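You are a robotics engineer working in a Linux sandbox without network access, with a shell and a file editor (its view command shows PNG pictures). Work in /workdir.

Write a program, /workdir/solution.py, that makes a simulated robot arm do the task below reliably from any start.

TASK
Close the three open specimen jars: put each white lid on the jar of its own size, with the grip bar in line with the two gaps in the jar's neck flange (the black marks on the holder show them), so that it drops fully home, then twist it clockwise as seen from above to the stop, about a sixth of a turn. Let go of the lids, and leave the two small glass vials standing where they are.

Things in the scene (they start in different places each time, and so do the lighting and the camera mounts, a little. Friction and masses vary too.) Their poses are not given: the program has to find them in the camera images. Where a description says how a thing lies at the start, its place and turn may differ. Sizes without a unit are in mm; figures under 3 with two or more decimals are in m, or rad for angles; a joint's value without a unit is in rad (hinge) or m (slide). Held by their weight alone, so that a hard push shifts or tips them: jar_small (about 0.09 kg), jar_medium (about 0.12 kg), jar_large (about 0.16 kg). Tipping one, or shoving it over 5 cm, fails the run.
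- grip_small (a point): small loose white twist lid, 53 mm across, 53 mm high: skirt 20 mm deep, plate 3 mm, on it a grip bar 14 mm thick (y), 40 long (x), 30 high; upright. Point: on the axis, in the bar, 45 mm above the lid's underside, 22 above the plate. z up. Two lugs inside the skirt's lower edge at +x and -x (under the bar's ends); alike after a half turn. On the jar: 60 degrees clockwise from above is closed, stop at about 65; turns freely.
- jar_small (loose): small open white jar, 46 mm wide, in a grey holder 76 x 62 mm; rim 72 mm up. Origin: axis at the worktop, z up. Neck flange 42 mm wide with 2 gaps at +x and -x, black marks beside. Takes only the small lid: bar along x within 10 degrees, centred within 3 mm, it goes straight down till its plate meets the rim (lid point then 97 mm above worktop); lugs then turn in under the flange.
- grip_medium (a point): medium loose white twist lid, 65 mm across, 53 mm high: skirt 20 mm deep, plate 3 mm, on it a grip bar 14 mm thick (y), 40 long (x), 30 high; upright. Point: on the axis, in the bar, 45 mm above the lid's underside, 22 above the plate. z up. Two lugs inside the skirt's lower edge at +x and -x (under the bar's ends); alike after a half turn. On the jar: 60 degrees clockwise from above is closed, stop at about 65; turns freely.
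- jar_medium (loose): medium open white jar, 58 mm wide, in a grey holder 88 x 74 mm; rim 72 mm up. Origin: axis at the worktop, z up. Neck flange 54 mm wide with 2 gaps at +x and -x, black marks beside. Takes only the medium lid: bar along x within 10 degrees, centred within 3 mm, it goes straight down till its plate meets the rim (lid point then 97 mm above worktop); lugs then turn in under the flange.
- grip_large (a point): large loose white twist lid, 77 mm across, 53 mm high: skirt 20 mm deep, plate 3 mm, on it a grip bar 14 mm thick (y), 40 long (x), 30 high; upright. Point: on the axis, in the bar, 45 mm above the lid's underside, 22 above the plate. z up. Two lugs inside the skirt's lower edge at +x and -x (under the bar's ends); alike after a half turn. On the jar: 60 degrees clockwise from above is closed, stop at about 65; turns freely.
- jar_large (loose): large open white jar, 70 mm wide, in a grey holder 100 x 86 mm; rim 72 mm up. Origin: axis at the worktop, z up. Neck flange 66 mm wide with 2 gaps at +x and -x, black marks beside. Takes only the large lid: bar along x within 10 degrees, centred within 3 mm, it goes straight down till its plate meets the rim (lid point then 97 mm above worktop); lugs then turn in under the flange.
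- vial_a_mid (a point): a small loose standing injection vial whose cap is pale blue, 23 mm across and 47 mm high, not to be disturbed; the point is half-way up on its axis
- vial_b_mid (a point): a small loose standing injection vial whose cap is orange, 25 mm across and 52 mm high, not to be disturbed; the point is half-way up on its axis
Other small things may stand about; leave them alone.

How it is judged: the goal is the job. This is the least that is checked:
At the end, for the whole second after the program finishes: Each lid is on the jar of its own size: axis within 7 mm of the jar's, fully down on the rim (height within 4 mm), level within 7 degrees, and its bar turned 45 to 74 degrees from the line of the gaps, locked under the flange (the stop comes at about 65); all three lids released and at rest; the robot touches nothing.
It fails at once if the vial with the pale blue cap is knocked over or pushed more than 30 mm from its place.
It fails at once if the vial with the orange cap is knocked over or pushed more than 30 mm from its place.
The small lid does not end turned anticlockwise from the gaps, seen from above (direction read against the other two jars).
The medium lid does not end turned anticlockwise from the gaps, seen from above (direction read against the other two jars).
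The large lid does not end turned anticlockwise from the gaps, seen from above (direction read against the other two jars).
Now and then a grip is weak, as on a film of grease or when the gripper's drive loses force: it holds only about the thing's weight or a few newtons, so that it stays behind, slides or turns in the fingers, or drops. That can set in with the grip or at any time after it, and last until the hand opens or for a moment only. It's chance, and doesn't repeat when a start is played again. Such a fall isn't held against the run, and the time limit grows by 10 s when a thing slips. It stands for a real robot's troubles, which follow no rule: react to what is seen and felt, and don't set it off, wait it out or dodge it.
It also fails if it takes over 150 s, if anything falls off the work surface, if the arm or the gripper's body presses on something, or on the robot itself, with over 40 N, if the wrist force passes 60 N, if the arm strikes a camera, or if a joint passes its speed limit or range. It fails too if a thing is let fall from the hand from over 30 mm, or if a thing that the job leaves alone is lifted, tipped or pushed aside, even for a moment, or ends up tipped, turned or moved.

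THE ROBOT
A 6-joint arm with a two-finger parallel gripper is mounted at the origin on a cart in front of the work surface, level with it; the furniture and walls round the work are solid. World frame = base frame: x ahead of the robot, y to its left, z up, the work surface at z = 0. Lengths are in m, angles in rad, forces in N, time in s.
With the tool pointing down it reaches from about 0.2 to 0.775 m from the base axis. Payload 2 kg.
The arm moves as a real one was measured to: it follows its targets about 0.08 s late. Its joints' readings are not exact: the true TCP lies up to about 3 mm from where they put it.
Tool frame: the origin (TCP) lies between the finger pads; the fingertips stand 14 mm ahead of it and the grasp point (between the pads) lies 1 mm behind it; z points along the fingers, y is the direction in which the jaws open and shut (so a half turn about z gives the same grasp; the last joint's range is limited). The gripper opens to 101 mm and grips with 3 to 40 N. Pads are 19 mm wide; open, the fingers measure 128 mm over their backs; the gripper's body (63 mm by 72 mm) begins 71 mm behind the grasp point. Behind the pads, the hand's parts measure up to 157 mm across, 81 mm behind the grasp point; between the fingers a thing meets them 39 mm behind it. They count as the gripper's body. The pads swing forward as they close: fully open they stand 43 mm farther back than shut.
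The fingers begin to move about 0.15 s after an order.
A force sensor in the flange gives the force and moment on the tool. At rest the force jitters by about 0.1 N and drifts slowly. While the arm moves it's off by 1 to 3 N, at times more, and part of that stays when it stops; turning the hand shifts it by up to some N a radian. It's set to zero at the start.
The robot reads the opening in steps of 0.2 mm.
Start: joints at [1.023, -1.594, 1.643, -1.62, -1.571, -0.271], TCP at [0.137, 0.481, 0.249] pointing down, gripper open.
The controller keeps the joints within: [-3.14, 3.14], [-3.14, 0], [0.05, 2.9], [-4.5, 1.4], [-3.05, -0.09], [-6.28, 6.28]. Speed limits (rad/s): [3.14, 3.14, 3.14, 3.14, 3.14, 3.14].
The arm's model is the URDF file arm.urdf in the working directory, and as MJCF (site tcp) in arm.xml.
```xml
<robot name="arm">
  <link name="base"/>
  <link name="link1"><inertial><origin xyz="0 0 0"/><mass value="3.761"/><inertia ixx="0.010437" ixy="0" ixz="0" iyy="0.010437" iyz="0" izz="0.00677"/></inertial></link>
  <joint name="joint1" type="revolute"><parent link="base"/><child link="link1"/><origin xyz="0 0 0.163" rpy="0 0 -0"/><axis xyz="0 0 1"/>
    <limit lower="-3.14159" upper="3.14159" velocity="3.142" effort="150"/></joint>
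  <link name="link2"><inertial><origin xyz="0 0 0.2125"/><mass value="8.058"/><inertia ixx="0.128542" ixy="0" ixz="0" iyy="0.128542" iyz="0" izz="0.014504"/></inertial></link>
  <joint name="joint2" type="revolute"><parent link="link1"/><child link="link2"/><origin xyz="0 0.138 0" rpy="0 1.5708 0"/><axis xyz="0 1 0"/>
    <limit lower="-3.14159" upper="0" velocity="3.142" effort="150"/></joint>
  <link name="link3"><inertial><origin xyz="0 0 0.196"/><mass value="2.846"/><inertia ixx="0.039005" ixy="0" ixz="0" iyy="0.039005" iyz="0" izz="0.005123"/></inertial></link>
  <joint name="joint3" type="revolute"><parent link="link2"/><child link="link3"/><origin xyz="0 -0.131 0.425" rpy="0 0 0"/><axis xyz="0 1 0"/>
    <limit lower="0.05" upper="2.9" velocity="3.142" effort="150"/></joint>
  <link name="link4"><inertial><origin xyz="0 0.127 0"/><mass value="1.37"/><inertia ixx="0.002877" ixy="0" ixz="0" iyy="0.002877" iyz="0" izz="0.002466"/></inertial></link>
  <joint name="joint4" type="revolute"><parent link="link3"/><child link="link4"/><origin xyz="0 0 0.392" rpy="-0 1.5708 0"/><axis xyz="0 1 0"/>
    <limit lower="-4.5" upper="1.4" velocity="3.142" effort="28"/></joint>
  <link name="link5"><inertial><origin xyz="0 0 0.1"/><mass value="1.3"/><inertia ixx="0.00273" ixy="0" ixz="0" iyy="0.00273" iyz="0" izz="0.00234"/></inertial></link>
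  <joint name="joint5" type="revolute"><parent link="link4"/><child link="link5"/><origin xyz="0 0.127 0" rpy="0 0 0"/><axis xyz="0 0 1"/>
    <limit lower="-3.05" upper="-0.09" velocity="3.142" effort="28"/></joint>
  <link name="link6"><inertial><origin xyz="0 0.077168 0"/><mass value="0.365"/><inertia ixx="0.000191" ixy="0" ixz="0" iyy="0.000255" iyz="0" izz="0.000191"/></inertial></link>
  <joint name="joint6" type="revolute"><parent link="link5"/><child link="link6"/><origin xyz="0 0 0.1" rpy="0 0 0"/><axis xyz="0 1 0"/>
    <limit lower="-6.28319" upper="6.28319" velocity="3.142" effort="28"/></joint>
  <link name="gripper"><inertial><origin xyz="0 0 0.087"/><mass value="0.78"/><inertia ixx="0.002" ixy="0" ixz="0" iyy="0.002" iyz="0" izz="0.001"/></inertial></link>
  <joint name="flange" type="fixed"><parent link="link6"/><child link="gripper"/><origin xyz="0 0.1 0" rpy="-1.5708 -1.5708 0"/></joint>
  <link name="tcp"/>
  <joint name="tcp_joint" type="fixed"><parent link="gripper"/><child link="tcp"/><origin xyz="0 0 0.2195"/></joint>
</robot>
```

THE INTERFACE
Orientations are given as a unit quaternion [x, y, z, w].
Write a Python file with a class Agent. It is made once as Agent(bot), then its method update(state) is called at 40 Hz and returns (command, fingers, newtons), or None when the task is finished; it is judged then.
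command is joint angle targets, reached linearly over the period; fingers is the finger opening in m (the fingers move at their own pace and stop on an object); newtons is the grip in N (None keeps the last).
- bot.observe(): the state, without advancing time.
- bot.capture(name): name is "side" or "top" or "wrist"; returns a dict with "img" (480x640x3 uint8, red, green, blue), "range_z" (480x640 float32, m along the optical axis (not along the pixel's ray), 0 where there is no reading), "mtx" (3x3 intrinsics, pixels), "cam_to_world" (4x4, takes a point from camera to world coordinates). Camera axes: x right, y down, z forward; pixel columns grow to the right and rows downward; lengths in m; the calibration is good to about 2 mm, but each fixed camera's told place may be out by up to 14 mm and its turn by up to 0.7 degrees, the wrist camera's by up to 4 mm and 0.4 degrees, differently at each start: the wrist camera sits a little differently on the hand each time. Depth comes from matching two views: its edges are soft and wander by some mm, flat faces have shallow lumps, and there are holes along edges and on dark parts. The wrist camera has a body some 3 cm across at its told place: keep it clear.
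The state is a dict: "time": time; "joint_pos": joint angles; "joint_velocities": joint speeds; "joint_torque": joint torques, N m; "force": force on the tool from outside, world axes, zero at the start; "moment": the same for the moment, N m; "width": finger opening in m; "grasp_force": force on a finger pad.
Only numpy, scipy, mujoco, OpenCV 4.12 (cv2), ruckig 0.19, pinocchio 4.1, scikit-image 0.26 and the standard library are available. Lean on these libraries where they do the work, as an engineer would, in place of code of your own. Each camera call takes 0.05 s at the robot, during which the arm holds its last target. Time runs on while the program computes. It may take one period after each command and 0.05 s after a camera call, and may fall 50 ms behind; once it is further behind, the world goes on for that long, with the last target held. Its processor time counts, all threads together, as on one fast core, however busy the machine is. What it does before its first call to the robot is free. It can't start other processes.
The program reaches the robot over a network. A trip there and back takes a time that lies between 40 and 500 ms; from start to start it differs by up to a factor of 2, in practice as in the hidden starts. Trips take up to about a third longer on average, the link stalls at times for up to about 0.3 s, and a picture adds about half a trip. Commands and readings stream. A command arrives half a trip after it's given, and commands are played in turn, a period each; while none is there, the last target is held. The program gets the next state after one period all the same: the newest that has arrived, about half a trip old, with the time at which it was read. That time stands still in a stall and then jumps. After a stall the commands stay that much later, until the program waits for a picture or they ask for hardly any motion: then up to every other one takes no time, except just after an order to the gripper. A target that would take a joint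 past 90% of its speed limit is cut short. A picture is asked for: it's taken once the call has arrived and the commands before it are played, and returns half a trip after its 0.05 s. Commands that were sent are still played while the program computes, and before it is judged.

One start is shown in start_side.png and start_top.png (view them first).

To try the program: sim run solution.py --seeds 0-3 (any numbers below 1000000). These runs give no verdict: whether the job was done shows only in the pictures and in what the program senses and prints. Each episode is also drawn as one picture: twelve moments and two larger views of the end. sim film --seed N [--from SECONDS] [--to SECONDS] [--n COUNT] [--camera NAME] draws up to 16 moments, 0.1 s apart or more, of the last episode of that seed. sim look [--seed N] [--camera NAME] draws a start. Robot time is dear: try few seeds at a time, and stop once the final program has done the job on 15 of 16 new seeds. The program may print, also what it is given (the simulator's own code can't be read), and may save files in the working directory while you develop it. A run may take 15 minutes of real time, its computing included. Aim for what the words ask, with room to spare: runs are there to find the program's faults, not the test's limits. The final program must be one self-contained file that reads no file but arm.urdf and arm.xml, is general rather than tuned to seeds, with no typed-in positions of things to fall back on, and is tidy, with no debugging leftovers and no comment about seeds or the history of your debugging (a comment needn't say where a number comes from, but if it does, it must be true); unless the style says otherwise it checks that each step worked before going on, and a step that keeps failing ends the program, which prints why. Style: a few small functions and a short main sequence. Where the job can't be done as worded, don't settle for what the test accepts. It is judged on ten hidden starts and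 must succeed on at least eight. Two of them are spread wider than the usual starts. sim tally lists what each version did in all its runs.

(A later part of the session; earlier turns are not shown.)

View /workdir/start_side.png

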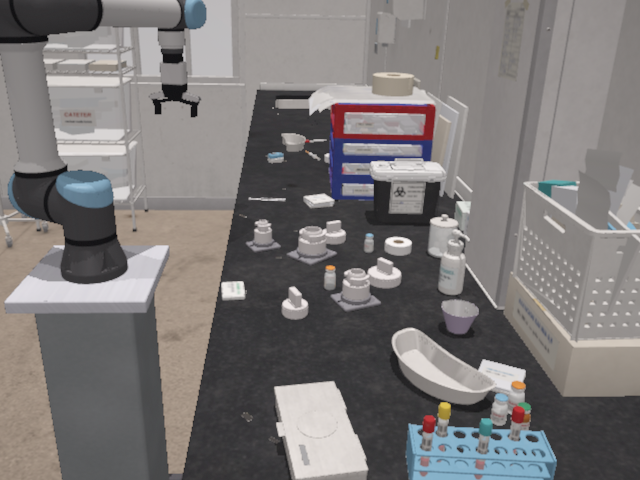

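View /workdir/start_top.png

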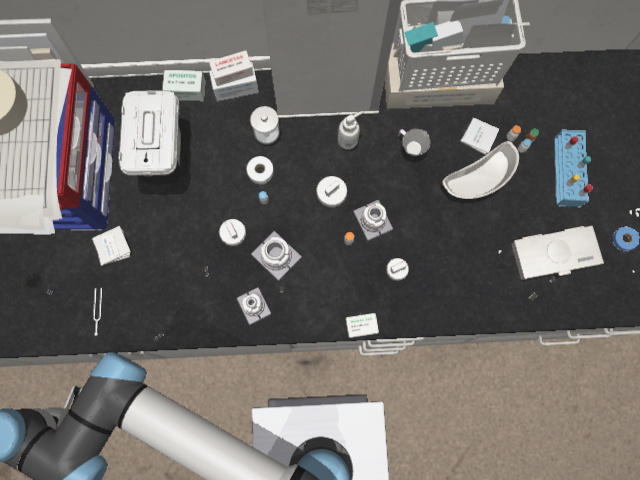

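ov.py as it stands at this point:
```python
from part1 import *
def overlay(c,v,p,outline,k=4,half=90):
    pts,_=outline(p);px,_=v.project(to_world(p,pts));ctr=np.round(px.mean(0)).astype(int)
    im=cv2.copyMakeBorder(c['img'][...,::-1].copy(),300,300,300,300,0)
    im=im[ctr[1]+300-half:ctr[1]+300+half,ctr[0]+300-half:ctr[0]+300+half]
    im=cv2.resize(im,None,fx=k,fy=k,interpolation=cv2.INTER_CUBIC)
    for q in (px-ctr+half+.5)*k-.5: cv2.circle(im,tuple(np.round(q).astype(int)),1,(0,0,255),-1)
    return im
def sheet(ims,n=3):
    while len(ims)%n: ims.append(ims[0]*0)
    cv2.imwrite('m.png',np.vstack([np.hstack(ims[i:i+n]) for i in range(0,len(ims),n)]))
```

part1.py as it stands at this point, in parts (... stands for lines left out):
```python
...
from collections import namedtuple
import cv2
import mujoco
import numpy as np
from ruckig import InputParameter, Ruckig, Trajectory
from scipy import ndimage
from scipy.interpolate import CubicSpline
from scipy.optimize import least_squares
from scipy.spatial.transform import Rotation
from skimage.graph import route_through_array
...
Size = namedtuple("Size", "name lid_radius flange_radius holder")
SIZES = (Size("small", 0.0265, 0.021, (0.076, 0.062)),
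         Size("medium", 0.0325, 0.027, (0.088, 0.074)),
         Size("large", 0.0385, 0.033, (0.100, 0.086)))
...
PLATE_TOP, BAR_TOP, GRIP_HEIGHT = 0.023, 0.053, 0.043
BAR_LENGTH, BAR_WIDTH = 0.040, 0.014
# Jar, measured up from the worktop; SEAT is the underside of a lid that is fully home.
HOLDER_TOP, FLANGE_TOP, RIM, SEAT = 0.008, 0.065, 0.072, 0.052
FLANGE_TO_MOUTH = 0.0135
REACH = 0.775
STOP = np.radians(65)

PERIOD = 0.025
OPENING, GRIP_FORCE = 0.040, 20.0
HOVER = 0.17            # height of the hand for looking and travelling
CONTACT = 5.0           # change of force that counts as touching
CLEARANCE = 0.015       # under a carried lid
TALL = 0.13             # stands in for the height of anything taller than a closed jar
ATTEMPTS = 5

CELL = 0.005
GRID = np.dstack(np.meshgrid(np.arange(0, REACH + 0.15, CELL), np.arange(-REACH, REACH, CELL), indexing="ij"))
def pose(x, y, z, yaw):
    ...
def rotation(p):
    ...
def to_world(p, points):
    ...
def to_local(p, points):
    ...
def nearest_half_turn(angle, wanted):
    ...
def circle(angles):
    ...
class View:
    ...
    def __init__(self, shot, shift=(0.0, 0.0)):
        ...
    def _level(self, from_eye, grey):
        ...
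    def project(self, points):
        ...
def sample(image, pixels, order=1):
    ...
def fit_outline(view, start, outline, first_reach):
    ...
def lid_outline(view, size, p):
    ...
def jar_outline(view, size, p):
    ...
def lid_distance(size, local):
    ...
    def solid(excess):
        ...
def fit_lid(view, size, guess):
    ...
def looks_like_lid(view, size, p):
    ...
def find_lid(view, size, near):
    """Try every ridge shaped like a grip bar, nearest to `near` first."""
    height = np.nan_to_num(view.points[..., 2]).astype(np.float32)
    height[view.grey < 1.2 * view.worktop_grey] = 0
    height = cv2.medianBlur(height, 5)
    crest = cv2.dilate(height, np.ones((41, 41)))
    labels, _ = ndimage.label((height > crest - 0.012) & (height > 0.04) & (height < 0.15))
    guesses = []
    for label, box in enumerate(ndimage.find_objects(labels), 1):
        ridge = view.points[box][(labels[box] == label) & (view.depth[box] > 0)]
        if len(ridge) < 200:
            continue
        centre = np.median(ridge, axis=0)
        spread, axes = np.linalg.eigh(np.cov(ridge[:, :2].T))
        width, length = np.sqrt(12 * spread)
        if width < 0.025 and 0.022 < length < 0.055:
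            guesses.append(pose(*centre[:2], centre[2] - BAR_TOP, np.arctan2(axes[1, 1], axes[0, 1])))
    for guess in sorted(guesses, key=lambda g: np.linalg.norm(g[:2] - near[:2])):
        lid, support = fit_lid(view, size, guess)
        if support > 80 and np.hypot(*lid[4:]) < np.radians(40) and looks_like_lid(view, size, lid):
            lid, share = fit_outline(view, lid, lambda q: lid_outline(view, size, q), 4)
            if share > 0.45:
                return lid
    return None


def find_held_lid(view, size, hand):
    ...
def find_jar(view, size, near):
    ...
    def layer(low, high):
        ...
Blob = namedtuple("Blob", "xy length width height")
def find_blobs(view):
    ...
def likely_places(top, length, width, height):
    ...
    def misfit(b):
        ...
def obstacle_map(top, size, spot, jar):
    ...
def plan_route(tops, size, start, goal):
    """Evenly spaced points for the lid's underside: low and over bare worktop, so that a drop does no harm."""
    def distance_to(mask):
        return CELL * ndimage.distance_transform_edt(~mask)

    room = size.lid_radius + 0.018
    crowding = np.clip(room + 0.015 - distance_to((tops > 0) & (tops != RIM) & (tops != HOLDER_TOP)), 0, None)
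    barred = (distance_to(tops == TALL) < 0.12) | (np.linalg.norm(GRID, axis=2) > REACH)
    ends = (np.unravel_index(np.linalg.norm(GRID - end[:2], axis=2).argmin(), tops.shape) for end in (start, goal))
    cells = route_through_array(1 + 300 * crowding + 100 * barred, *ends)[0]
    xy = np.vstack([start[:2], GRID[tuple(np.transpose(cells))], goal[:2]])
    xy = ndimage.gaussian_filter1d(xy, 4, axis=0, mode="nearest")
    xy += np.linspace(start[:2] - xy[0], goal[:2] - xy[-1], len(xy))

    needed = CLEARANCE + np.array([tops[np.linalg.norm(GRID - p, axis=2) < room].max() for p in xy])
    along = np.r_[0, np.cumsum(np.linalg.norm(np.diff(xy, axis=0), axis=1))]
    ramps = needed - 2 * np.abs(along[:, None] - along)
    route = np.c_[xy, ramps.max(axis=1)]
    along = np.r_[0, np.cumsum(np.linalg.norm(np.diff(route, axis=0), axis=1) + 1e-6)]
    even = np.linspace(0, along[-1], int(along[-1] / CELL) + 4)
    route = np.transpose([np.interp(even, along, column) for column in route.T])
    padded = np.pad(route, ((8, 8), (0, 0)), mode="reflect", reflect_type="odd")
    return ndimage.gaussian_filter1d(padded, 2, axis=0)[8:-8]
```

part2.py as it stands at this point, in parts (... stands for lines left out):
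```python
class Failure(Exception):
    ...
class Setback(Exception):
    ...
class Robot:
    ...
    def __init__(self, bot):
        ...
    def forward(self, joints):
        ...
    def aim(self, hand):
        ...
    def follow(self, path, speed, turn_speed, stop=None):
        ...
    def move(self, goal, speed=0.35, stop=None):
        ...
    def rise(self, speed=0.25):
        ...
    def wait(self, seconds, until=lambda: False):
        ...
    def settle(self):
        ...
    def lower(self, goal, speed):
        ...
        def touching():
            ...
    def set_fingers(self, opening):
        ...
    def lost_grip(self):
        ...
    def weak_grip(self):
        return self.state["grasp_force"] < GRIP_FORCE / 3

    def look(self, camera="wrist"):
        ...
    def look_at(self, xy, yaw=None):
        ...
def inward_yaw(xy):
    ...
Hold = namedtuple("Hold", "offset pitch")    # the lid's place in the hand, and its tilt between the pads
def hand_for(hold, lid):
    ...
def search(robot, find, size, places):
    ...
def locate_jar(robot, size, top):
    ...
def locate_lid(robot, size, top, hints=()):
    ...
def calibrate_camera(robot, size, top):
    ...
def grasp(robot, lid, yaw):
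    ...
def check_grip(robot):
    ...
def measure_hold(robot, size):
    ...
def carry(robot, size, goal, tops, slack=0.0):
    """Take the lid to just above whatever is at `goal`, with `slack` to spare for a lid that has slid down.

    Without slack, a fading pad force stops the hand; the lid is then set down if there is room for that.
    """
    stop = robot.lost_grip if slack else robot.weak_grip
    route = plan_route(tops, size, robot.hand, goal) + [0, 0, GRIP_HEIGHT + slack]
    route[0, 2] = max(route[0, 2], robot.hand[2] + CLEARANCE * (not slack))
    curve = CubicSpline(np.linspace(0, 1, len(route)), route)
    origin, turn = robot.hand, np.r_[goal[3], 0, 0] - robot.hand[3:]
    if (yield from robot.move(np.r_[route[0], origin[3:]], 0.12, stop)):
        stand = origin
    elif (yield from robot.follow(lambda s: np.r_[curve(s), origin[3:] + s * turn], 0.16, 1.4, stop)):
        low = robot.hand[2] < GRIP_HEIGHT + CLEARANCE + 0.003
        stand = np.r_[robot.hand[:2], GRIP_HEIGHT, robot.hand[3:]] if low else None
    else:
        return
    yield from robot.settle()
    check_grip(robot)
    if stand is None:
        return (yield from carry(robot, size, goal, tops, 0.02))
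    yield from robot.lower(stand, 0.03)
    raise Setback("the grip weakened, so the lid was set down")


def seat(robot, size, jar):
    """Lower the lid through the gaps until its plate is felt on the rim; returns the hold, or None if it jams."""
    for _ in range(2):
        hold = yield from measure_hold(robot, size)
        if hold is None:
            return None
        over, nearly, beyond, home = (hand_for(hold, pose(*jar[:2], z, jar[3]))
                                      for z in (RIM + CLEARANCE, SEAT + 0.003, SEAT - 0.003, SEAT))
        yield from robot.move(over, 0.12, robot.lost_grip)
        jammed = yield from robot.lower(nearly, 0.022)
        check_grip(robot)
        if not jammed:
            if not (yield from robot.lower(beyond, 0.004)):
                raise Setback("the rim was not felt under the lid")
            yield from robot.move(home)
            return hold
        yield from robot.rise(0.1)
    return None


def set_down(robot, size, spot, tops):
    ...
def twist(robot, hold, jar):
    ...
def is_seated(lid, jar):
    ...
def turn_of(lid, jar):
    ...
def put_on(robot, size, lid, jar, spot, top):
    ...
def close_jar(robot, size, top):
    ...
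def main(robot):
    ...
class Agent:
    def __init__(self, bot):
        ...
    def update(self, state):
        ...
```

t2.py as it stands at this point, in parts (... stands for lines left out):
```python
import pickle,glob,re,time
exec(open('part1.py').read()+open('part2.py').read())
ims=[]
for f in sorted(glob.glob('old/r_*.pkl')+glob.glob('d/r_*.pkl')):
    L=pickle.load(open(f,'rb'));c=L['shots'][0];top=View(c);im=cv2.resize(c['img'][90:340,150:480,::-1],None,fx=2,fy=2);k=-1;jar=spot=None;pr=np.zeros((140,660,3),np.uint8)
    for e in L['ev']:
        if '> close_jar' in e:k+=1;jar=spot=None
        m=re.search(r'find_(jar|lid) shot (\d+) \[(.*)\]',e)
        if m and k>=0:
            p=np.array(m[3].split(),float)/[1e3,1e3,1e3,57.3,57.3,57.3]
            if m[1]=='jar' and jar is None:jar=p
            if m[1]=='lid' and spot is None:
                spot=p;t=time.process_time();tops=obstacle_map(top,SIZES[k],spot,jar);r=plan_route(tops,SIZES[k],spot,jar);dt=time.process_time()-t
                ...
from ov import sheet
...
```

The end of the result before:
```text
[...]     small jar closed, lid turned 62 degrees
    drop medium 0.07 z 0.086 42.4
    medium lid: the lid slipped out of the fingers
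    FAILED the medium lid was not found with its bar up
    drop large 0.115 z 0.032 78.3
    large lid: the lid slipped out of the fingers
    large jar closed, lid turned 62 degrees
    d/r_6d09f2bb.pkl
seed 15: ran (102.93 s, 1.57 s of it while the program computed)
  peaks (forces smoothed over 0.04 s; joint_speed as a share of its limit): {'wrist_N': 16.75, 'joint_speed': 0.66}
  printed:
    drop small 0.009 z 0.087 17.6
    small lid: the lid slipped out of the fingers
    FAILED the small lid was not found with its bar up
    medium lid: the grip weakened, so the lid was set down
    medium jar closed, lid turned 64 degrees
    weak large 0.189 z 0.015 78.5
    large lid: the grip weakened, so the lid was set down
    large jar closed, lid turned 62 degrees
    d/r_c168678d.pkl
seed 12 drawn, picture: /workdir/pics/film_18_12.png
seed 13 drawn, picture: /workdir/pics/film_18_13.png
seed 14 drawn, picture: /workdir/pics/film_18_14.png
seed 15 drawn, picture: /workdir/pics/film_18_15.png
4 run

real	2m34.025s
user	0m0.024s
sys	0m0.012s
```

```bash
cd /workdir; python3 -c "
from ov import *
import pickle
ims=[]
for f,t in (('e88e32a6',49.1),('6d09f2bb',42.4),('c168678d',17.6)):
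    L=[c for c in pickle.load(open(f'd/r_{f}.pkl','rb'))['shots'] if c['t']>t]
    ims+=[c['img'][...,::-1] for c in L[:3]]
sheet(ims)"; sim film --seed 13 --from 49 --to 50.5 --n 12 --camera wrist; sim film --seed 15 --from 17.5 --to 19 --n 12 --camera wrist
```

View /workdir/m.png

View /workdir/pics/part_4_13.png

```text
picture: /workdir/pics/part_4_13.png
picture: /workdir/pics/part_5_15.png
```

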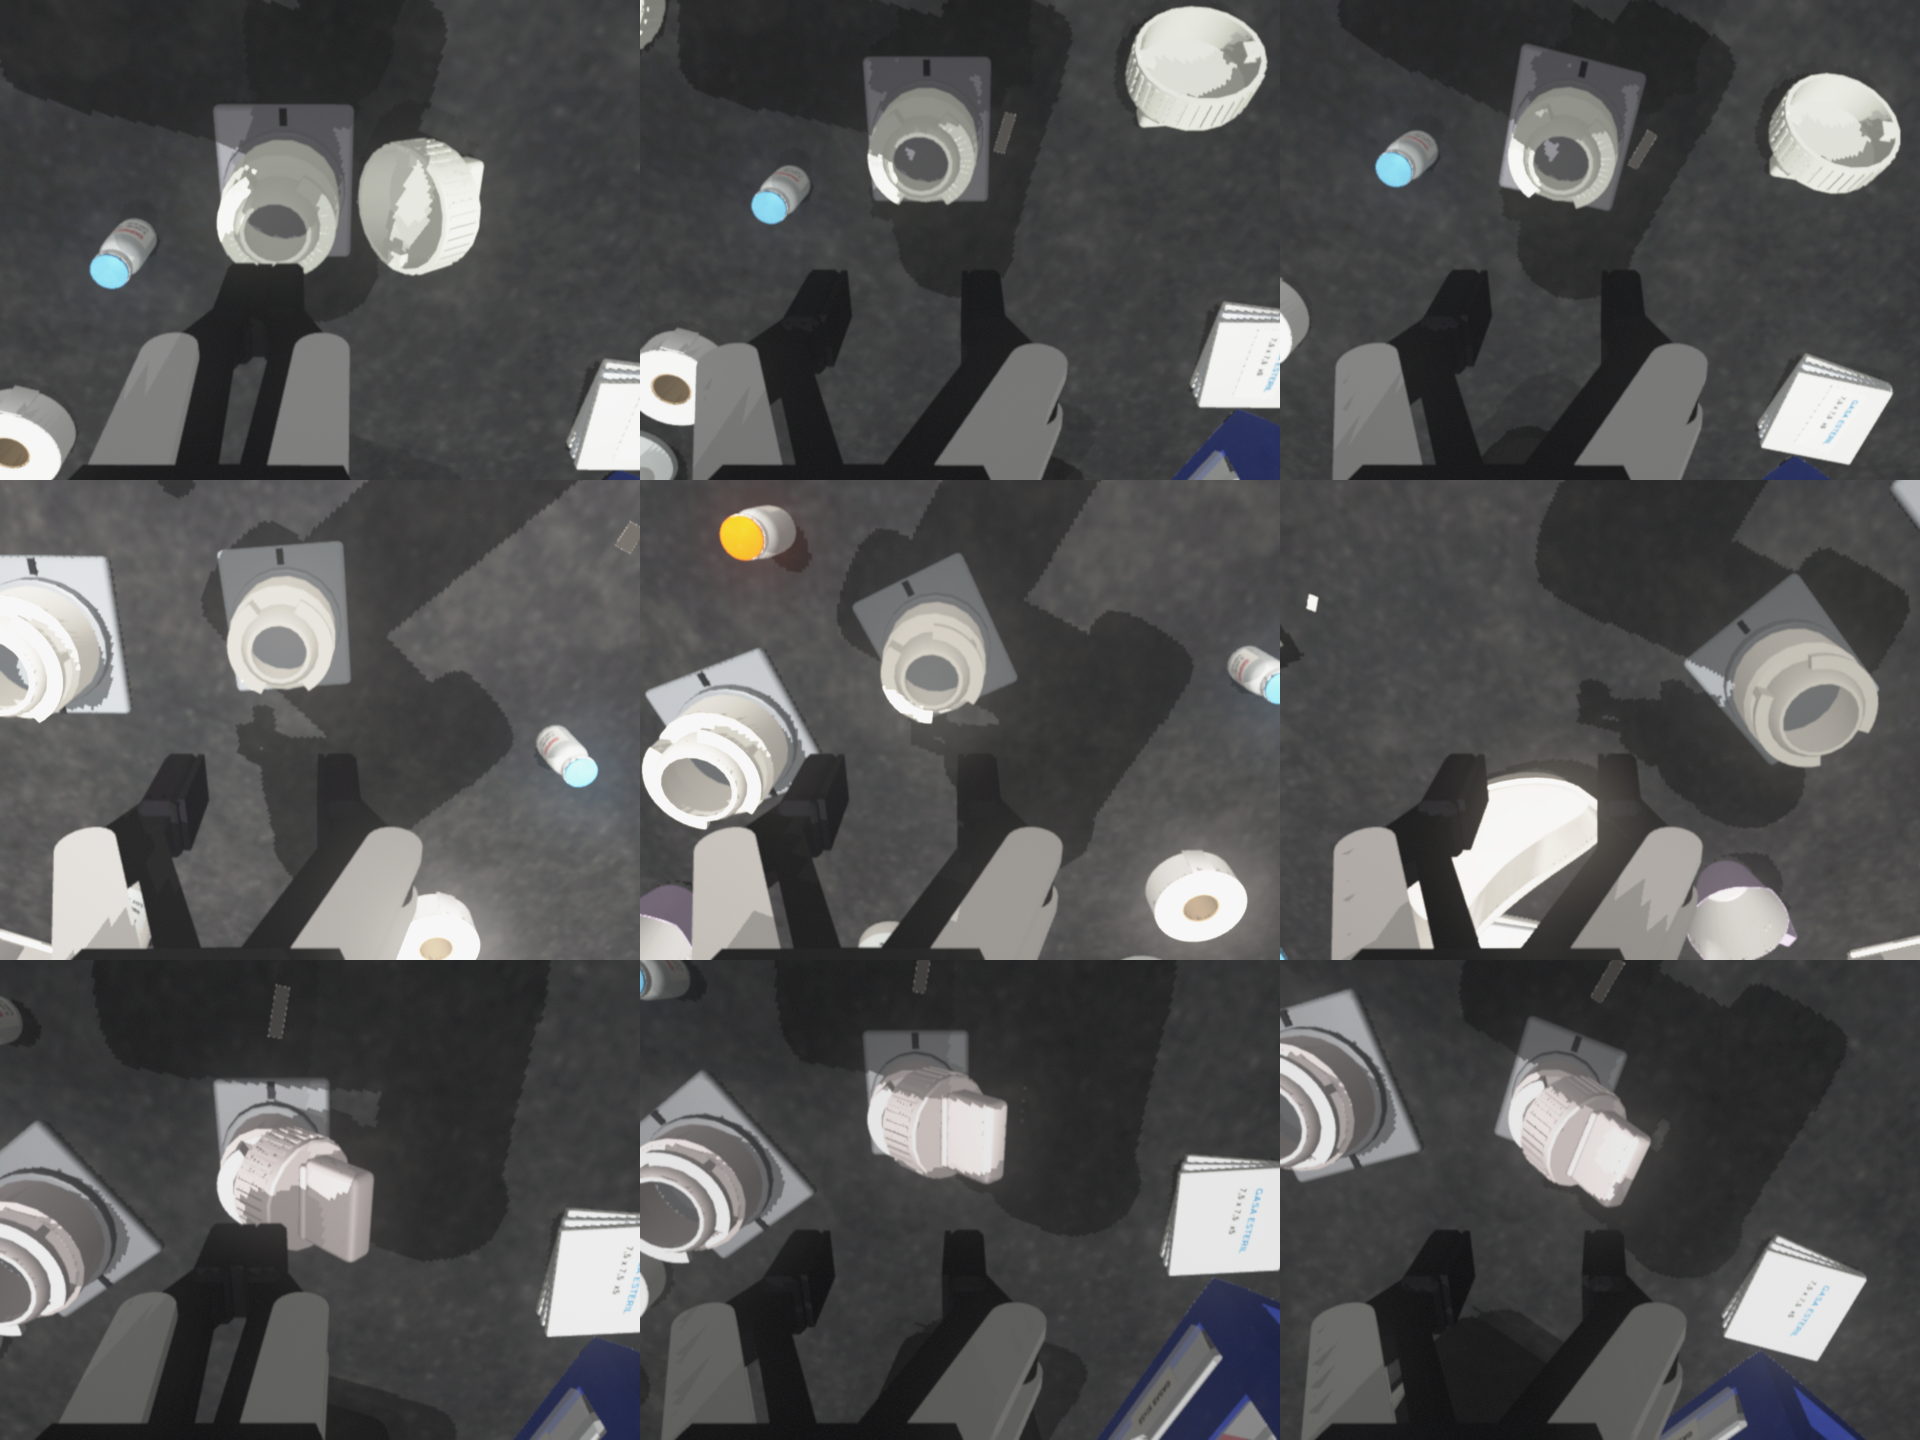

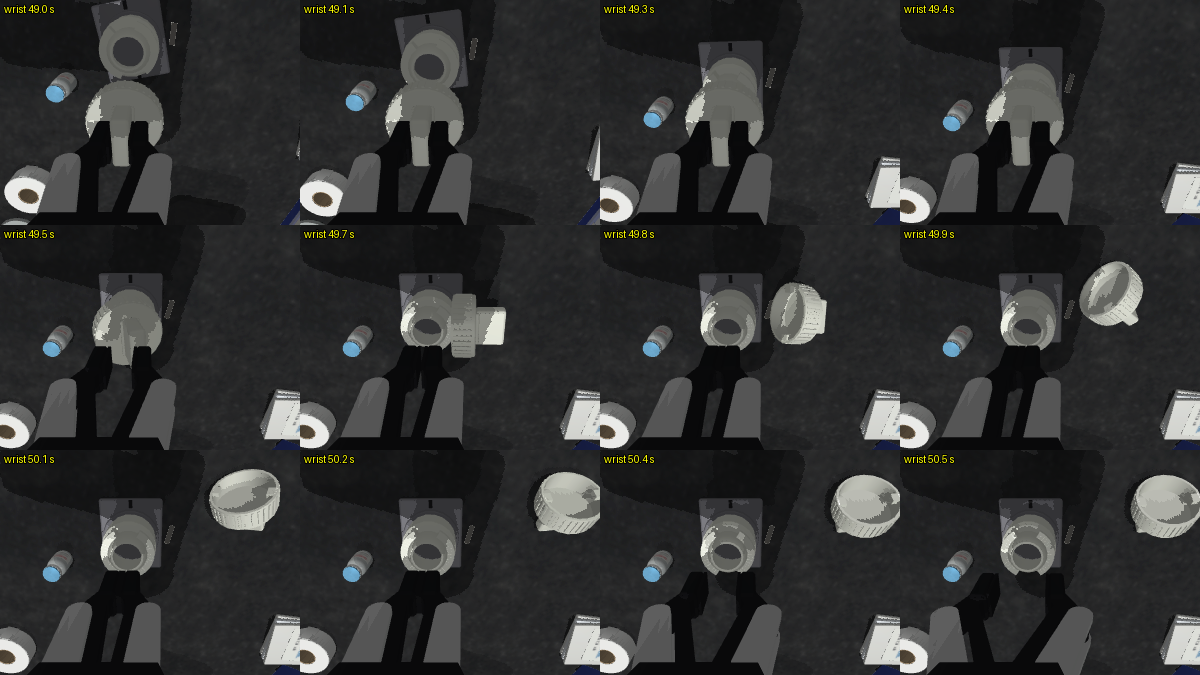

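```bash
cd /workdir; python3 - <<'E'
s=open('part1.py').read()
s=s.replace("np.radians(40) and looks","np.radians(30) and looks").replace("OPENING, GRIP_FORCE = 0.040, 20.0","OPENING, GRIP_FORCE = 0.040, 15.0")
s=s.replace("    along = np.r_[0, np.cumsum(np.linalg.norm(np.diff(xy","    needed[0] = max(needed[0], start[2] + CLEARANCE)\n    along = np.r_[0, np.cumsum(np.linalg.norm(np.diff(xy")
open('part1.py','w').write(s)
s=open('part2.py').read()
s=s.replace('''    route = plan_route(tops, size, robot.hand, goal) + [0, 0, GRIP_HEIGHT + slack]
    route[0, 2] = max(route[0, 2], robot.hand[2] + CLEARANCE * (not slack))
''','''    hang = np.array([0, 0, GRIP_HEIGHT + slack])
    route = plan_route(tops, size, robot.hand[:3] - hang, goal) + hang
''').replace("GRIP_FORCE / 3","0.4 * GRIP_FORCE").replace("lower(nearly, 0.022)","lower(nearly, 0.016)")
open('part2.py','w').write(s)
E
cat part1.py part2.py > solution.py; cat solution.py; awk 'length>120' solution.py; python3 - <<'E'
import glob,re,pickle
from solution import *
for f in sorted(glob.glob('d/r*.txt')):
    t=open(f).read()
    print([ [round(float(x.split()[3]),1) for x in re.findall(r'find_jar shot \d+ \[(.*)\]',b)] for b in t.split('> close_jar')[1:]], re.findall(r'\] (\S+)\n.*find_held',t), re.findall(r'< measure_hold \(array\((.*?)\)',t))
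L=pickle.load(open(f[:-3]+'pkl','rb'));top=View(L['shots'][0]);j=pose(.5,0,0,0);T=obstacle_map(top,SIZES[0],pose(.6,0,0,0),j)
print(plan_route(T,SIZES[0],np.array([.5,0,.08]),j),plan_route(T,SIZES[0],np.array([.504,0.003,.06]),j))
E
```

```text
"""Close three bayonet jars: find each jar and its lid, seat the lid, twist it to the stop.

A pose is (x, y, z, yaw, lean_x, lean_y): a turn about the vertical followed by a lean
(a horizontal rotation vector). Poses of the hand use the same upright convention, so a
hand and the lid it holds have equal angles. Metres, radians, newtons.
"""
from collections import namedtuple

import cv2
import mujoco
import numpy as np
from ruckig import InputParameter, Ruckig, Trajectory
from scipy import ndimage
from scipy.interpolate import CubicSpline
from scipy.optimize import least_squares
from scipy.spatial.transform import Rotation
from skimage.graph import route_through_array

cv2.setNumThreads(1)

Size = namedtuple("Size", "name lid_radius flange_radius holder")
SIZES = (Size("small", 0.0265, 0.021, (0.076, 0.062)),
         Size("medium", 0.0325, 0.027, (0.088, 0.074)),
         Size("large", 0.0385, 0.033, (0.100, 0.086)))

# Lid, measured up from its underside.
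PLATE_TOP, BAR_TOP, GRIP_HEIGHT = 0.023, 0.053, 0.043
BAR_LENGTH, BAR_WIDTH = 0.040, 0.014
# Jar, measured up from the worktop; SEAT is the underside of a lid that is fully home.
HOLDER_TOP, FLANGE_TOP, RIM, SEAT = 0.008, 0.065, 0.072, 0.052
FLANGE_TO_MOUTH = 0.0135
REACH = 0.775
STOP = np.radians(65)

PERIOD = 0.025
OPENING, GRIP_FORCE = 0.040, 15.0
HOVER = 0.17            # height of the hand for looking and travelling
CONTACT = 5.0           # change of force that counts as touching
CLEARANCE = 0.015       # under a carried lid
TALL = 0.13             # stands in for the height of anything taller than a closed jar
ATTEMPTS = 5

CELL = 0.005
GRID = np.dstack(np.meshgrid(np.arange(0, REACH + 0.15, CELL), np.arange(-REACH, REACH, CELL), indexing="ij"))


# ---------------------------------------------------------------- geometry

def pose(x, y, z, yaw):
    return np.array([x, y, z, yaw, 0.0, 0.0])


def rotation(p):
    return Rotation.from_rotvec([p[4], p[5], 0]) * Rotation.from_rotvec([0, 0, p[3]])


def to_world(p, points):
    return rotation(p).apply(points) + p[:3]


def to_local(p, points):
    return rotation(p).apply(points - p[:3], inverse=True)


def nearest_half_turn(angle, wanted):
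    """Lids, jars and the grasp are alike after a half turn: the equal angle nearest `wanted`."""
    return wanted + (angle - wanted + np.pi / 2) % np.pi - np.pi / 2


def circle(angles):
    return np.c_[np.cos(angles), np.sin(angles), np.zeros(len(angles))]


# ---------------------------------------------------------------- vision

class View:
    """A picture whose camera pose has been corrected so that the worktop is the plane z = 0."""

    def __init__(self, shot, shift=(0.0, 0.0)):
        self.grey = cv2.cvtColor(shot["img"], cv2.COLOR_RGB2GRAY).astype(np.float32)
        self.depth, self.mtx = shot["range_z"], shot["mtx"]
        self.axes = shot["cam_to_world"][:3, :3]
        self.eye = shot["cam_to_world"][:3, 3] + np.r_[shift, 0]
        rows, cols = np.indices(self.depth.shape)
        rays = np.dstack([cols, rows, np.ones_like(rows)]) @ np.linalg.inv(self.mtx).T
        in_camera = rays * np.where(self.depth > 0, self.depth, np.nan)[..., None]
        self._level(in_camera[::5, ::5].reshape(-1, 3) @ self.axes.T, self.grey[::5, ::5].ravel())
        self.points = in_camera @ self.axes.T + self.eye

    def _level(self, from_eye, grey):
        design = np.c_[from_eye[:, :2], np.ones(len(from_eye))]
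        near = np.abs(from_eye[:, 2] + self.eye[2]) < 0.04
        plane = np.array([0, 0, np.median(from_eye[near, 2])])
        for _ in range(6):
            error = np.abs(from_eye[:, 2] - design @ plane)
            flat = error < 3 * np.median(error[near])
            plane = np.linalg.lstsq(design[flat], from_eye[flat, 2], rcond=None)[0]
        self.axes = Rotation.from_rotvec([-plane[1], plane[0], 0]).as_matrix() @ self.axes
        self.eye[2] = -plane[2]
        self.worktop_grey = np.median(grey[flat])

    def project(self, points):
        """Pixel positions and depths of world points."""
        p = (points - self.eye) @ self.axes @ self.mtx.T
        return p[..., :2] / p[..., 2:], p[..., 2]


def sample(image, pixels, order=1):
    return ndimage.map_coordinates(image, [pixels[..., 1], pixels[..., 0]], order=order, cval=np.nan)


def fit_outline(view, start, outline, first_reach):
    """Slide a model outline onto the picture's edges; returns the pose and the share that fits.

    outline(pose) gives points and their normals (bright side to dark side) in the model's frame.
    Edges are first sought within `first_reach` pixels.
    """
    p = start.copy()
    for reach in (first_reach, 4, 3, 3):
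        local, normals = outline(p)
        lever = np.cross(local, normals)[:, 2]
        points, normals = to_world(p, local), rotation(p).apply(normals)
        pixels, depth = view.project(points)
        along = view.project(points + 1e-3 * np.cross(normals, [0, 0, 1]))[0] - pixels
        across = np.c_[-along[:, 1], along[:, 0]] / np.linalg.norm(along, axis=1, keepdims=True)
        gain = np.sum((view.project(points + 1e-3 * normals)[0] - pixels) * across, axis=1) * 1e3
        steps = np.arange(-reach, reach + 0.1, 0.25)
        lines = pixels[:, None] + steps[:, None] * (across * np.sign(gain)[:, None])[:, None]
        profile = sample(view.grey, lines)
        fall = np.nan_to_num(-ndimage.gaussian_filter1d(profile, 3, axis=1, order=1) * 4)
        seen_depth = sample(view.depth, pixels, order=0)
        visible = ((seen_depth > depth - 0.008) | (seen_depth == 0)) & np.isfinite(profile).all(axis=1)
        used = visible & (fall.max(axis=1) > 4)
        if used.sum() < 20:
            return p, 0.0
        gaps = (steps[fall.argmax(axis=1)] / np.abs(gain))[used]
        # Unknowns: x, y, yaw, and the glare that swells every bright shape alike.
        design = np.c_[normals[:, :2], lever, np.ones(len(points))][used]
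        step = np.zeros(4)
        for _ in range(10):
            weights = 1 / np.hypot(1, (design @ step - gaps) / (1e-4 * reach))
            step = np.linalg.lstsq(design * weights[:, None], gaps * weights, rcond=1e-4)[0]
        p[[0, 1, 3]] += step[:3]
    return p, np.sum(np.abs(gaps) < 0.001) / visible.sum()


def lid_outline(view, size, p):
    """The skirt's lower edge where it faces the camera, the plate's edge elsewhere."""
    normals = circle(np.linspace(0, 2 * np.pi, 120, endpoint=False))
    points = normals * size.lid_radius
    points[:, 2] = np.where(normals @ to_local(p, view.eye) > size.lid_radius, 0, PLATE_TOP)
    return points, normals


def jar_outline(view, size, p):
    """The holder's sides, the jar's mouth and the flange's far edge."""
    eye = to_local(p, view.eye)
    half = np.r_[size.holder, 0] / 2
    points, normals = [], []
    for normal in circle(np.arange(4) * np.pi / 2):
        side = (normal + np.outer(np.linspace(-0.9, 0.9, 30), np.cross(normal, [0, 0, 1]))) * half
        side[:, 2] = HOLDER_TOP / 2 if normal @ (eye - side[0]) > 0 else HOLDER_TOP
        points.append(side)
        normals.append(np.tile(normal, (len(side), 1)))
    ring = circle(np.linspace(0, 2 * np.pi, 60, endpoint=False))
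    far = ring[(np.abs(ring[:, 1]) > 0.6) & (ring @ eye < size.flange_radius)]
    points += [ring * (size.flange_radius - FLANGE_TO_MOUTH) + [0, 0, RIM],
               far * size.flange_radius + [0, 0, FLANGE_TOP]]
    return np.vstack(points), np.vstack(normals + [-ring, far])


def lid_distance(size, local):
    """Signed distance from points in a lid's frame to its surface."""
    def solid(excess):
        return np.linalg.norm(np.maximum(excess, 0), axis=1) + np.minimum(excess.max(axis=1), 0)

    skirt = np.c_[np.hypot(local[:, 0], local[:, 1]) - size.lid_radius, local[:, 2] - PLATE_TOP]
    bar = np.c_[np.abs(local[:, :2]) - [BAR_LENGTH / 2, BAR_WIDTH / 2], local[:, 2] - BAR_TOP]
    return np.minimum(solid(skirt), solid(bar))


def fit_lid(view, size, guess):
    """Fit a lid to the depth points round `guess`; returns its pose and how many points lie on its plate."""
    cloud = view.points[::3, ::3][view.grey[::3, ::3] > 1.2 * view.worktop_grey]
    cloud = cloud[np.linalg.norm(cloud - to_world(guess, [0, 0, PLATE_TOP]), axis=1) < 0.07]
    p = guess
    for margin, scale in ((0.012, 0.004), (0.004, 0.001)):
        local = to_local(p, cloud)
        mine = cloud[(np.abs(lid_distance(size, local)) < margin) & (local[:, 2] > 0.005)]
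        if len(mine) < 150:
            return p, 0
        p = least_squares(lambda q: lid_distance(size, to_local(q, mine)), p, loss="cauchy", f_scale=scale,
                          x_scale=[1, 1, 1, 40, 40, 40], max_nfev=15).x
    local = to_local(p, cloud)
    return p, np.sum((np.abs(local[:, 2] - PLATE_TOP) < 0.002) & (np.hypot(*local[:, :2].T) < size.lid_radius))


def looks_like_lid(view, size, p):
    """Whether the depth picture shows both the plate and the top of the bar where the pose puts them."""
    plate = circle(np.arange(0, 2 * np.pi, 0.1)) * size.lid_radius * 0.85
    bar = np.outer(np.linspace(-0.35, 0.35, 15), [BAR_LENGTH, 0, 0])
    for face in (plate + [0, 0, PLATE_TOP], bar + [0, 0, BAR_TOP]):
        pixels, depth = view.project(to_world(p, face))
        behind = sample(view.depth, pixels, order=0) - depth
        if np.mean(np.abs(behind) < 0.003) < 0.5 or np.mean(behind > 0.006) > 0.1:
            return False
    return True


def find_lid(view, size, near):
    """Try every ridge shaped like a grip bar, nearest to `near` first."""
    height = np.nan_to_num(view.points[..., 2]).astype(np.float32)
    height[view.grey < 1.2 * view.worktop_grey] = 0
    height = cv2.medianBlur(height, 5)
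    crest = cv2.dilate(height, np.ones((41, 41)))
    labels, _ = ndimage.label((height > crest - 0.012) & (height > 0.04) & (height < 0.15))
    guesses = []
    for label, box in enumerate(ndimage.find_objects(labels), 1):
        ridge = view.points[box][(labels[box] == label) & (view.depth[box] > 0)]
        if len(ridge) < 200:
            continue
        centre = np.median(ridge, axis=0)
        spread, axes = np.linalg.eigh(np.cov(ridge[:, :2].T))
        width, length = np.sqrt(12 * spread)
        if width < 0.025 and 0.022 < length < 0.055:
            guesses.append(pose(*centre[:2], centre[2] - BAR_TOP, np.arctan2(axes[1, 1], axes[0, 1])))
    for guess in sorted(guesses, key=lambda g: np.linalg.norm(g[:2] - near[:2])):
        lid, support = fit_lid(view, size, guess)
        if support > 80 and np.hypot(*lid[4:]) < np.radians(30) and looks_like_lid(view, size, lid):
            lid, share = fit_outline(view, lid, lambda q: lid_outline(view, size, q), 4)
            if share > 0.45:
                return lid
    return None


def find_held_lid(view, size, hand):
    """The lid between the fingers, which may have slid down them."""
    fits = [fit_lid(view, size, np.r_[to_world(hand, [0, 0, -GRIP_HEIGHT - slide]), hand[3:]])
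            for slide in (0.0, 0.015)]
    lid, support = max(fits, key=lambda fit: fit[1])
    if support < 80:
        return None
    refined, share = fit_outline(view, lid, lambda q: lid_outline(view, size, q), 3)
    return refined if share > 0.5 else lid


def find_jar(view, size, near):
    """Match the holder's rectangle in a height map round `near`, then refine on the edges."""
    cell, cells = 0.002, 110
    corner = near[:2] - cell * cells / 2
    cloud = view.points[::2, ::2].reshape(-1, 3)

    def layer(low, high):
        xy = cloud[(cloud[:, 2] > low) & (cloud[:, 2] < high), :2] - corner
        return np.float32(np.histogram2d(*xy.T, cells, [[0, cell * cells]] * 2)[0] > 0)

    worktop, holder, body = layer(-0.01, 0.003), layer(0.006, 0.010), layer(0.045, 0.11)
    x, y = (np.indices((71, 71)) - 35) * cell
    nearby = np.hypot(*(np.indices(body.shape) + 0.5 - cells / 2)) * cell < 0.05
    matches = []
    for kind in SIZES:
        core = cv2.filter2D(body, -1, np.float32(np.hypot(x, y) < kind.flange_radius))
        for yaw in np.radians(np.arange(0, 180, 4)):
            inside = ((np.abs(x * np.cos(yaw) + y * np.sin(yaw)) < kind.holder[0] / 2)
                      & (np.abs(y * np.cos(yaw) - x * np.sin(yaw)) < kind.holder[1] / 2))
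            score = (cv2.filter2D(holder - worktop, -1, np.float32(inside)) + 0.2 * core) * nearby
            best = np.unravel_index(score.argmax(), score.shape)
            matches.append((score[best], kind, pose(*(corner + cell * (np.array(best) + 0.5)), 0, yaw)))
    _, kind, guess = max(matches, key=lambda match: match[0])
    if kind != size:
        return None
    jar, share = fit_outline(view, guess, lambda q: jar_outline(view, size, q), 8)
    return jar if share > 0.4 else None


Blob = namedtuple("Blob", "xy length width height")


def find_blobs(view):
    """The bright things that stand within reach, as the top camera sees them."""
    height = np.nan_to_num(view.points[..., 2], nan=0.0)
    mask = np.uint8((view.grey > 1.7 * view.worktop_grey) & (height > -0.03))
    blobs = []
    for contour in cv2.findContours(mask, cv2.RETR_LIST, cv2.CHAIN_APPROX_SIMPLE)[0]:
        if cv2.contourArea(contour, oriented=True) > -60:    # holes and specks
            continue
        hull = cv2.convexHull(contour)
        rays = np.c_[hull[:, 0], np.ones(len(hull))] @ np.linalg.inv(view.mtx).T @ view.axes.T
        rim = np.float32(view.eye + rays * (PLATE_TOP - view.eye[2]) / rays[:, 2:])[:, :2] * 1000
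        xy, sides, _ = cv2.minAreaRect(rim)
        inside = cv2.fillConvexPoly(np.zeros_like(mask), hull, 1) > 0
        if np.hypot(*xy) / 1000 < REACH + 0.02:
            blobs.append(Blob(np.array(xy) / 1000, max(sides) / 1000, min(sides) / 1000,
                              np.percentile(height[inside], 90)))
    return blobs


def likely_places(top, length, width, height):
    """The places of the few blobs that best match a description."""
    def misfit(b):
        return np.linalg.norm([(b.length + b.width - length - width) / 0.010,
                               (b.length - b.width - length + width) / 0.012, (b.height - height) / 0.006])

    return [b.xy for b in sorted(find_blobs(top), key=misfit)[:4] if misfit(b) < 6]


# ---------------------------------------------------------------- route

def obstacle_map(top, size, spot, jar):
    """For each cell of GRID, a safe bound on the height of what stands there (0 on bare worktop).

    The lid's own `spot` counts as bare, and lines the top picture up with the wrist camera's measurements.
    """
    error = min((blob.xy - spot[:2] for blob in find_blobs(top)), key=np.linalg.norm)
    cells = np.dstack([GRID + np.clip(error, -0.025, 0.025), np.full(GRID.shape[:2], PLATE_TOP)])
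    pixels = top.project(cells)[0]
    height = sample(cv2.medianBlur(np.nan_to_num(top.points[..., 2]).astype(np.float32), 5), pixels)
    without_specks = cv2.morphologyEx(top.grey, cv2.MORPH_OPEN, np.ones((3, 3)))
    bright = sample(cv2.dilate(without_specks, np.ones((3, 3))), pixels) > 1.7 * top.worktop_grey
    # This camera's depth rounds off small things, so it only sorts them: jar (perhaps closed), or lid or vial.
< truncated lines 321-367 >
...for each control period."""

    def __init__(self, bot):
        self.bot = bot
        self.model = mujoco.MjModel.from_xml_path("arm.xml")
        self.data = mujoco.MjData(self.model)
        self.state = bot.observe()
        self.joints, self.opening = np.array(self.state["joint_pos"]), OPENING
        place, axes = self.forward(self.joints)
        self.hand = pose(*place, np.arctan2(axes[1, 0], axes[0, 0]))
        self.parked = pose(*place, inward_yaw(place))
        self.camera_error = np.zeros(3)

    def forward(self, joints):
        self.data.qpos[:] = joints
        mujoco.mj_kinematics(self.model, self.data)
        return self.data.site("tcp").xpos.copy(), self.data.site("tcp").xmat.reshape(3, 3).copy()

    def aim(self, hand):
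        """Set the joint targets for a hand pose."""
        wanted = rotation(hand).as_matrix() * [1, -1, -1]
        joints, jacobian = self.joints.copy(), np.zeros((6, 6))
        for _ in range(10):
            place, axes = self.forward(joints)
            error = np.r_[hand[:3] - place, Rotation.from_matrix(wanted @ axes.T).as_rotvec()]
            if np.abs(error).max() < 1e-6:
                break
            mujoco.mj_comPos(self.model, self.data)
            mujoco.mj_jacSite(self.model, self.data, jacobian[:3], jacobian[3:], self.data.site("tcp").id)
            joints += np.linalg.solve(jacobian, error)
        if np.abs(joints - self.joints).max() > 2.8 * PERIOD:
            raise Failure(f"the arm cannot reach {hand[:3].round(3)}")
        self.joints, self.hand = joints, hand

    def follow(self, path, speed, turn_speed, stop=None):
        """Go along path(0..1); returns True if `stop` cut the motion short."""
        legs = np.diff([path(s) for s in np.linspace(0, 1, 9)], axis=0)
        length, turn = (np.linalg.norm(part, axis=1).sum() + 1e-5 for part in (legs[:, :3], legs[:, 3:]))
        limits, profile = InputParameter(1), Trajectory(1)
        limits.target_position = [1.0]
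        limits.max_velocity = [min(speed / length, turn_speed / turn)]
        limits.max_acceleration = [min(0.8 / length, 4.0 / turn)]
        limits.max_jerk = [8 * limits.max_acceleration[0]]
        Ruckig(1).calculate(limits, profile)
        for t in np.arange(PERIOD, profile.duration + PERIOD, PERIOD):
            if stop and stop():
                return True
            self.aim(path(profile.at_time(min(t, profile.duration))[0][0]))
            yield
        return False

    def move(self, goal, speed=0.35, stop=None):
        origin = self.hand
        return (yield from self.follow(lambda s: origin + s * (goal - origin), speed, 1.6, stop))

    def rise(self, speed=0.25):
        yield from self.move(np.r_[self.hand[:2], max(HOVER, self.hand[2]), self.hand[3:]], speed)

    def wait(self, seconds, until=lambda: False):
        for _ in range(round(seconds / PERIOD)):
            if until():
                return
            yield

    def settle(self):
        yield from self.wait(2.0, lambda: np.abs(self.state["joint_pos"] - self.joints).max() < 5e-4)
        yield from self.wait(0.1)

    def lower(self, goal, speed):
        """Move down until something is touched or the held thing is lost; returns whether it touched."""
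        yield from self.settle()
        free = self.state["force"][2]

        def touching():
            return self.state["force"][2] - free > CONTACT

        if not (yield from self.move(goal, speed, lambda: touching() or self.lost_grip())):
            yield from self.settle()
        return touching()

    def set_fingers(self, opening):
        """Order the fingers and wait until they have moved and come to rest."""
        self.opening = opening
        widths = [self.state["width"]]
        for _ in range(round(2.5 / PERIOD)):
            yield
            widths.append(self.state["width"])
            arrived = widths[-1] > opening - 0.003 if opening else widths[-1] < BAR_WIDTH + 0.003
            if arrived and len(widths) > 8 and np.ptp(widths[-8:]) < 0.0005:
                return

    def lost_grip(self):
        return self.opening == 0 and self.state["width"] < BAR_WIDTH / 2

    def weak_grip(self):
        return self.state["grasp_force"] < 0.4 * GRIP_FORCE

    def look(self, camera="wrist"):
        yield from self.settle()
        shift = rotation(self.hand).apply(self.camera_error) * (camera == "wrist")
        view = View(self.bot.capture(camera), shift[:2])
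        yield
        return view

    def look_at(self, xy, yaw=None):
        """Hover with the point clear of the fingers in the wrist picture, and take it."""
        yaw = inward_yaw(xy) if yaw is None else yaw
        yield from self.move(pose(*(xy[:2] - 0.02 * circle([yaw])[0, :2]), HOVER, yaw))
        return (yield from self.look())


def inward_yaw(xy):
    """The hand's yaw that has the wrist camera on the robot's side, away from walls and shelves."""
    return np.arctan2(xy[1], xy[0]) - np.pi + 0.25


# ---------------------------------------------------------------- steps

Hold = namedtuple("Hold", "offset pitch")    # the lid's place in the hand, and its tilt between the pads


def hand_for(hold, lid):
    """The hand pose that puts the held lid level at the pose `lid`."""
    hand = np.r_[0, 0, 0, lid[3], hold.pitch * np.sin(lid[3]), -hold.pitch * np.cos(lid[3])]
    hand[:3] = lid[:3] - rotation(hand).apply(hold.offset)
    return hand


def search(robot, find, size, places):
    """Look at each place in turn until `find` sees its thing there."""
    for xy in places:
        found = find((yield from robot.look_at(xy)), size, xy)
        if found is not None and np.linalg.norm(found[:2] - xy[:2]) > 0.05:
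            found = find((yield from robot.look_at(found)), size, found)
        if found is not None:
            return found
    return None


def locate_jar(robot, size, top):
    jar = yield from search(robot, find_jar, size, likely_places(top, *size.holder, 0.053))
    if jar is None:
        raise Failure(f"the {size.name} jar was not found")
    return jar


def locate_lid(robot, size, top, hints=()):
    """Look at the hinted places, or else where the top camera sees something like this lid."""
    lid = yield from search(robot, find_lid, size, hints)
    if lid is None:
        if len(hints):
            yield from robot.move(robot.parked)
            top = yield from robot.look("top")
        width = 2 * size.lid_radius
        lid = yield from search(robot, find_lid, size, likely_places(top, width + 0.002, width, 0.038))
    if lid is None:
        raise Failure(f"the {size.name} lid was not found with its bar up")
    return lid


def calibrate_camera(robot, size, top):
    """A mounting error turns with the hand, so two views of one lid reveal it."""
    lid = yield from locate_lid(robot, size, top)
    first = rotation(robot.hand).as_matrix()
    again = find_lid((yield from robot.look_at(lid, robot.hand[3] + np.pi / 2)), size, lid)
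    if again is None:
        raise Failure(f"the {size.name} lid was not recognised from a second side")
    turn = first - rotation(robot.hand).as_matrix()
    robot.camera_error[:2] = np.linalg.solve(turn[:2, :2], (again - lid)[:2])


def grasp(robot, lid, yaw):
    """Close the fingers on the lid's bar, with the hand's yaw as near `yaw` as the bar allows."""
    hand = lid.copy()
    hand[3] = nearest_half_turn(lid[3], yaw)
    if np.hypot(*lid[4:]) < np.radians(4):
        hand[4:] = 0
    above, grip = (np.r_[to_world(hand, [0, 0, GRIP_HEIGHT + z]), hand[3:]] for z in (0.035, 0))
    yield from robot.move(np.r_[above[:2], HOVER, above[3:]])
    yield from robot.move(above)
    if (yield from robot.lower(grip, 0.04)):
        raise Setback("the fingers met something on the way to the bar")
    yield from robot.set_fingers(0)
    if abs(robot.state["width"] - BAR_WIDTH) > 0.003:
        raise Setback("the fingers did not close on the bar")


def check_grip(robot):
    if robot.lost_grip():
        raise Setback("the lid slipped out of the fingers")


def measure_hold(robot, size):
    """How the lid sits in the hand, or None if the picture does not show that."""
    view = yield from robot.look()
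    check_grip(robot)
    lid = find_held_lid(view, size, robot.hand)
    if lid is None:
        return None
    axis = (rotation(robot.hand).inv() * rotation(lid)).apply([0, 0, 1])
    pitch = np.arctan2(axis[0], axis[2])
    return Hold(to_local(robot.hand, lid[:3]), pitch if abs(pitch) > np.radians(2) else 0.0)


def carry(robot, size, goal, tops, slack=0.0):
    """Take the lid to just above whatever is at `goal`, with `slack` to spare for a lid that has slid down.

    Without slack, a fading pad force stops the hand; the lid is then set down if there is room for that.
    """
    stop = robot.lost_grip if slack else robot.weak_grip
    hang = np.array([0, 0, GRIP_HEIGHT + slack])
    route = plan_route(tops, size, robot.hand[:3] - hang, goal) + hang
    curve = CubicSpline(np.linspace(0, 1, len(route)), route)
    origin, turn = robot.hand, np.r_[goal[3], 0, 0] - robot.hand[3:]
    if (yield from robot.move(np.r_[route[0], origin[3:]], 0.12, stop)):
        stand = origin
    elif (yield from robot.follow(lambda s: np.r_[curve(s), origin[3:] + s * turn], 0.16, 1.4, stop)):
        low = robot.hand[2] < GRIP_HEIGHT + CLEARANCE + 0.003
        stand = np.r_[robot.hand[:2], GRIP_HEIGHT, robot.hand[3:]] if low else None
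    else:
        return
    yield from robot.settle()
    check_grip(robot)
    if stand is None:
        return (yield from carry(robot, size, goal, tops, 0.02))
    yield from robot.lower(stand, 0.03)
    raise Setback("the grip weakened, so the lid was set down")


def seat(robot, size, jar):
    """Lower the lid through the gaps until its plate is felt on the rim; returns the hold, or None if it jams."""
    for _ in range(2):
        hold = yield from measure_hold(robot, size)
        if hold is None:
            return None
        over, nearly, beyond, home = (hand_for(hold, pose(*jar[:2], z, jar[3]))
                                      for z in (RIM + CLEARANCE, SEAT + 0.003, SEAT - 0.003, SEAT))
        yield from robot.move(over, 0.12, robot.lost_grip)
        jammed = yield from robot.lower(nearly, 0.016)
        check_grip(robot)
        if not jammed:
            if not (yield from robot.lower(beyond, 0.004)):
                raise Setback("the rim was not felt under the lid")
            yield from robot.move(home)
            return hold
        yield from robot.rise(0.1)
    return None


def set_down(robot, size, spot, tops):
    """Stand the held lid on the worktop at the pose `spot`."""
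    yaw = nearest_half_turn(spot[3], inward_yaw(spot))
    yield from carry(robot, size, pose(*spot[:3], yaw), tops, 0.02)
    yield from robot.lower(pose(*spot[:2], GRIP_HEIGHT - 0.008, yaw), 0.025)


def twist(robot, hold, jar):
    """Turn clockwise about the jar's axis. The stop is too light to feel, so go just past it."""
    begin, end = robot.hand[3], jar[3] - STOP - np.radians(1.5)
    yield from robot.follow(lambda s: hand_for(hold, pose(*jar[:2], SEAT, begin + s * (end - begin))), 0.05, 0.6)
    yield from robot.settle()


def is_seated(lid, jar):
    return (lid is not None and np.linalg.norm(lid[:2] - jar[:2]) < 0.005
            and abs(lid[2] - SEAT) < 0.003 and np.hypot(*lid[4:]) < np.radians(5))


def turn_of(lid, jar):
    """How far the bar is turned clockwise from the gaps."""
    return nearest_half_turn(jar[3] - lid[3], STOP / 2)


def put_on(robot, size, lid, jar, spot, top):
    """One attempt at taking the lid from wherever it is to the closed position."""
    jar = pose(*jar[:3], nearest_half_turn(jar[3], inward_yaw(jar) + STOP / 2))
    if is_seated(lid, jar):
        yield from grasp(robot, np.r_[lid[:4], 0, 0], jar[3] - STOP / 2)
        hold = Hold(to_local(robot.hand, np.r_[jar[:2], SEAT]), 0.0)
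    else:
        tops = obstacle_map(top, size, spot, jar)
        yield from grasp(robot, lid, inward_yaw(lid))
        yield from carry(robot, size, jar, tops)
        hold = yield from seat(robot, size, jar)
        if hold is None:
            yield from set_down(robot, size, spot, tops)
            raise Setback("the lid would not go down on the jar")
    yield from twist(robot, hold, jar)


def close_jar(robot, size, top):
    jar = yield from locate_jar(robot, size, top)
    lid = spot = yield from locate_lid(robot, size, top)
    for _ in range(ATTEMPTS):
        try:
            yield from put_on(robot, size, lid, jar, spot, top)
        except Setback as setback:
            print(f"{size.name} lid: {setback}")
        left_at = robot.hand[:2]
        yield from robot.set_fingers(OPENING)
        yield from robot.rise()
        view = yield from robot.look_at(jar, robot.hand[3])
        jar, lid = find_jar(view, size, jar), find_lid(view, size, jar)
        if jar is None:
            jar = yield from locate_jar(robot, size, top)
        if not is_seated(lid, jar):
            lid = yield from locate_lid(robot, size, top, [left_at if lid is None else lid, spot])
        if is_seated(lid, jar) and abs(turn_of(lid, jar) - STOP) < np.radians(7):
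            print(f"{size.name} jar closed, lid turned {np.degrees(turn_of(lid, jar)):.0f} degrees")
            return
    raise Failure(f"the {size.name} jar is still open after {ATTEMPTS} attempts")


def main(robot):
    top = yield from robot.look("top")
    yield from calibrate_camera(robot, SIZES[0], top)
    for size in SIZES:
        yield from close_jar(robot, size, top)


class Agent:
    def __init__(self, bot):
        self.robot = Robot(bot)
        self.script = main(self.robot)

    def update(self, state):
        self.robot.state = state
        try:
            next(self.script)
        except StopIteration:
            return None
        except Failure as failure:
            print("Giving up:", failure)
            return None
        return self.robot.joints, self.robot.opening, GRIP_FORCE
[[41.8, 39.0], [29.6, 29.6], [24.7, 24.8, 21.8]] ['0.7', '0.73'] ['[  1.05,  -0.55, -42.55]', '[  0.48,  -0.21, -42.72]']
[[7.4, 6.7, 3.9], [26.8, 26.9, 24.1], [51.0, 51.0, 47.9]] ['0.68', '0.73', '0.76'] ['[  2.09,  -1.29, -43.03]', '[  1.5 ,   0.25, -43.06]', '[  0.88,  -0.65, -42.94]']
[[20.4, 20.4], [51.7, 51.9, 50.6], [55.7, 55.8, 54.0]] ['0.77', '0.75'] ['[  1.61,   0.63, -43.05]', '[  0.92,  -0.27, -43.27]']
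[[0.7, 0.9, -0.6], [24.2, 23.8], [31.5, 31.4, 29.2]] ['0.67', '0.69'] ['[  0.97,  -1.05, -43.31]', '[  1.31,  -0.24, -43.36]']
[[5.00000000e-01 0.00000000e+00 9.50000000e-02]
 [5.00000000e-01 1.52046224e-19 9.50000000e-02]
 [5.00000000e-01 1.52046224e-19 9.50000000e-02]
 [5.00000000e-01 0.00000000e+00 9.50000000e-02]] [[0.504      0.003      0.087     ]
 [0.50299925 0.002251   0.087     ]
 [0.50199895 0.00150141 0.087     ]
 [0.50099925 0.000751   0.087     ]
 [0.5        0.         0.087     ]]
```

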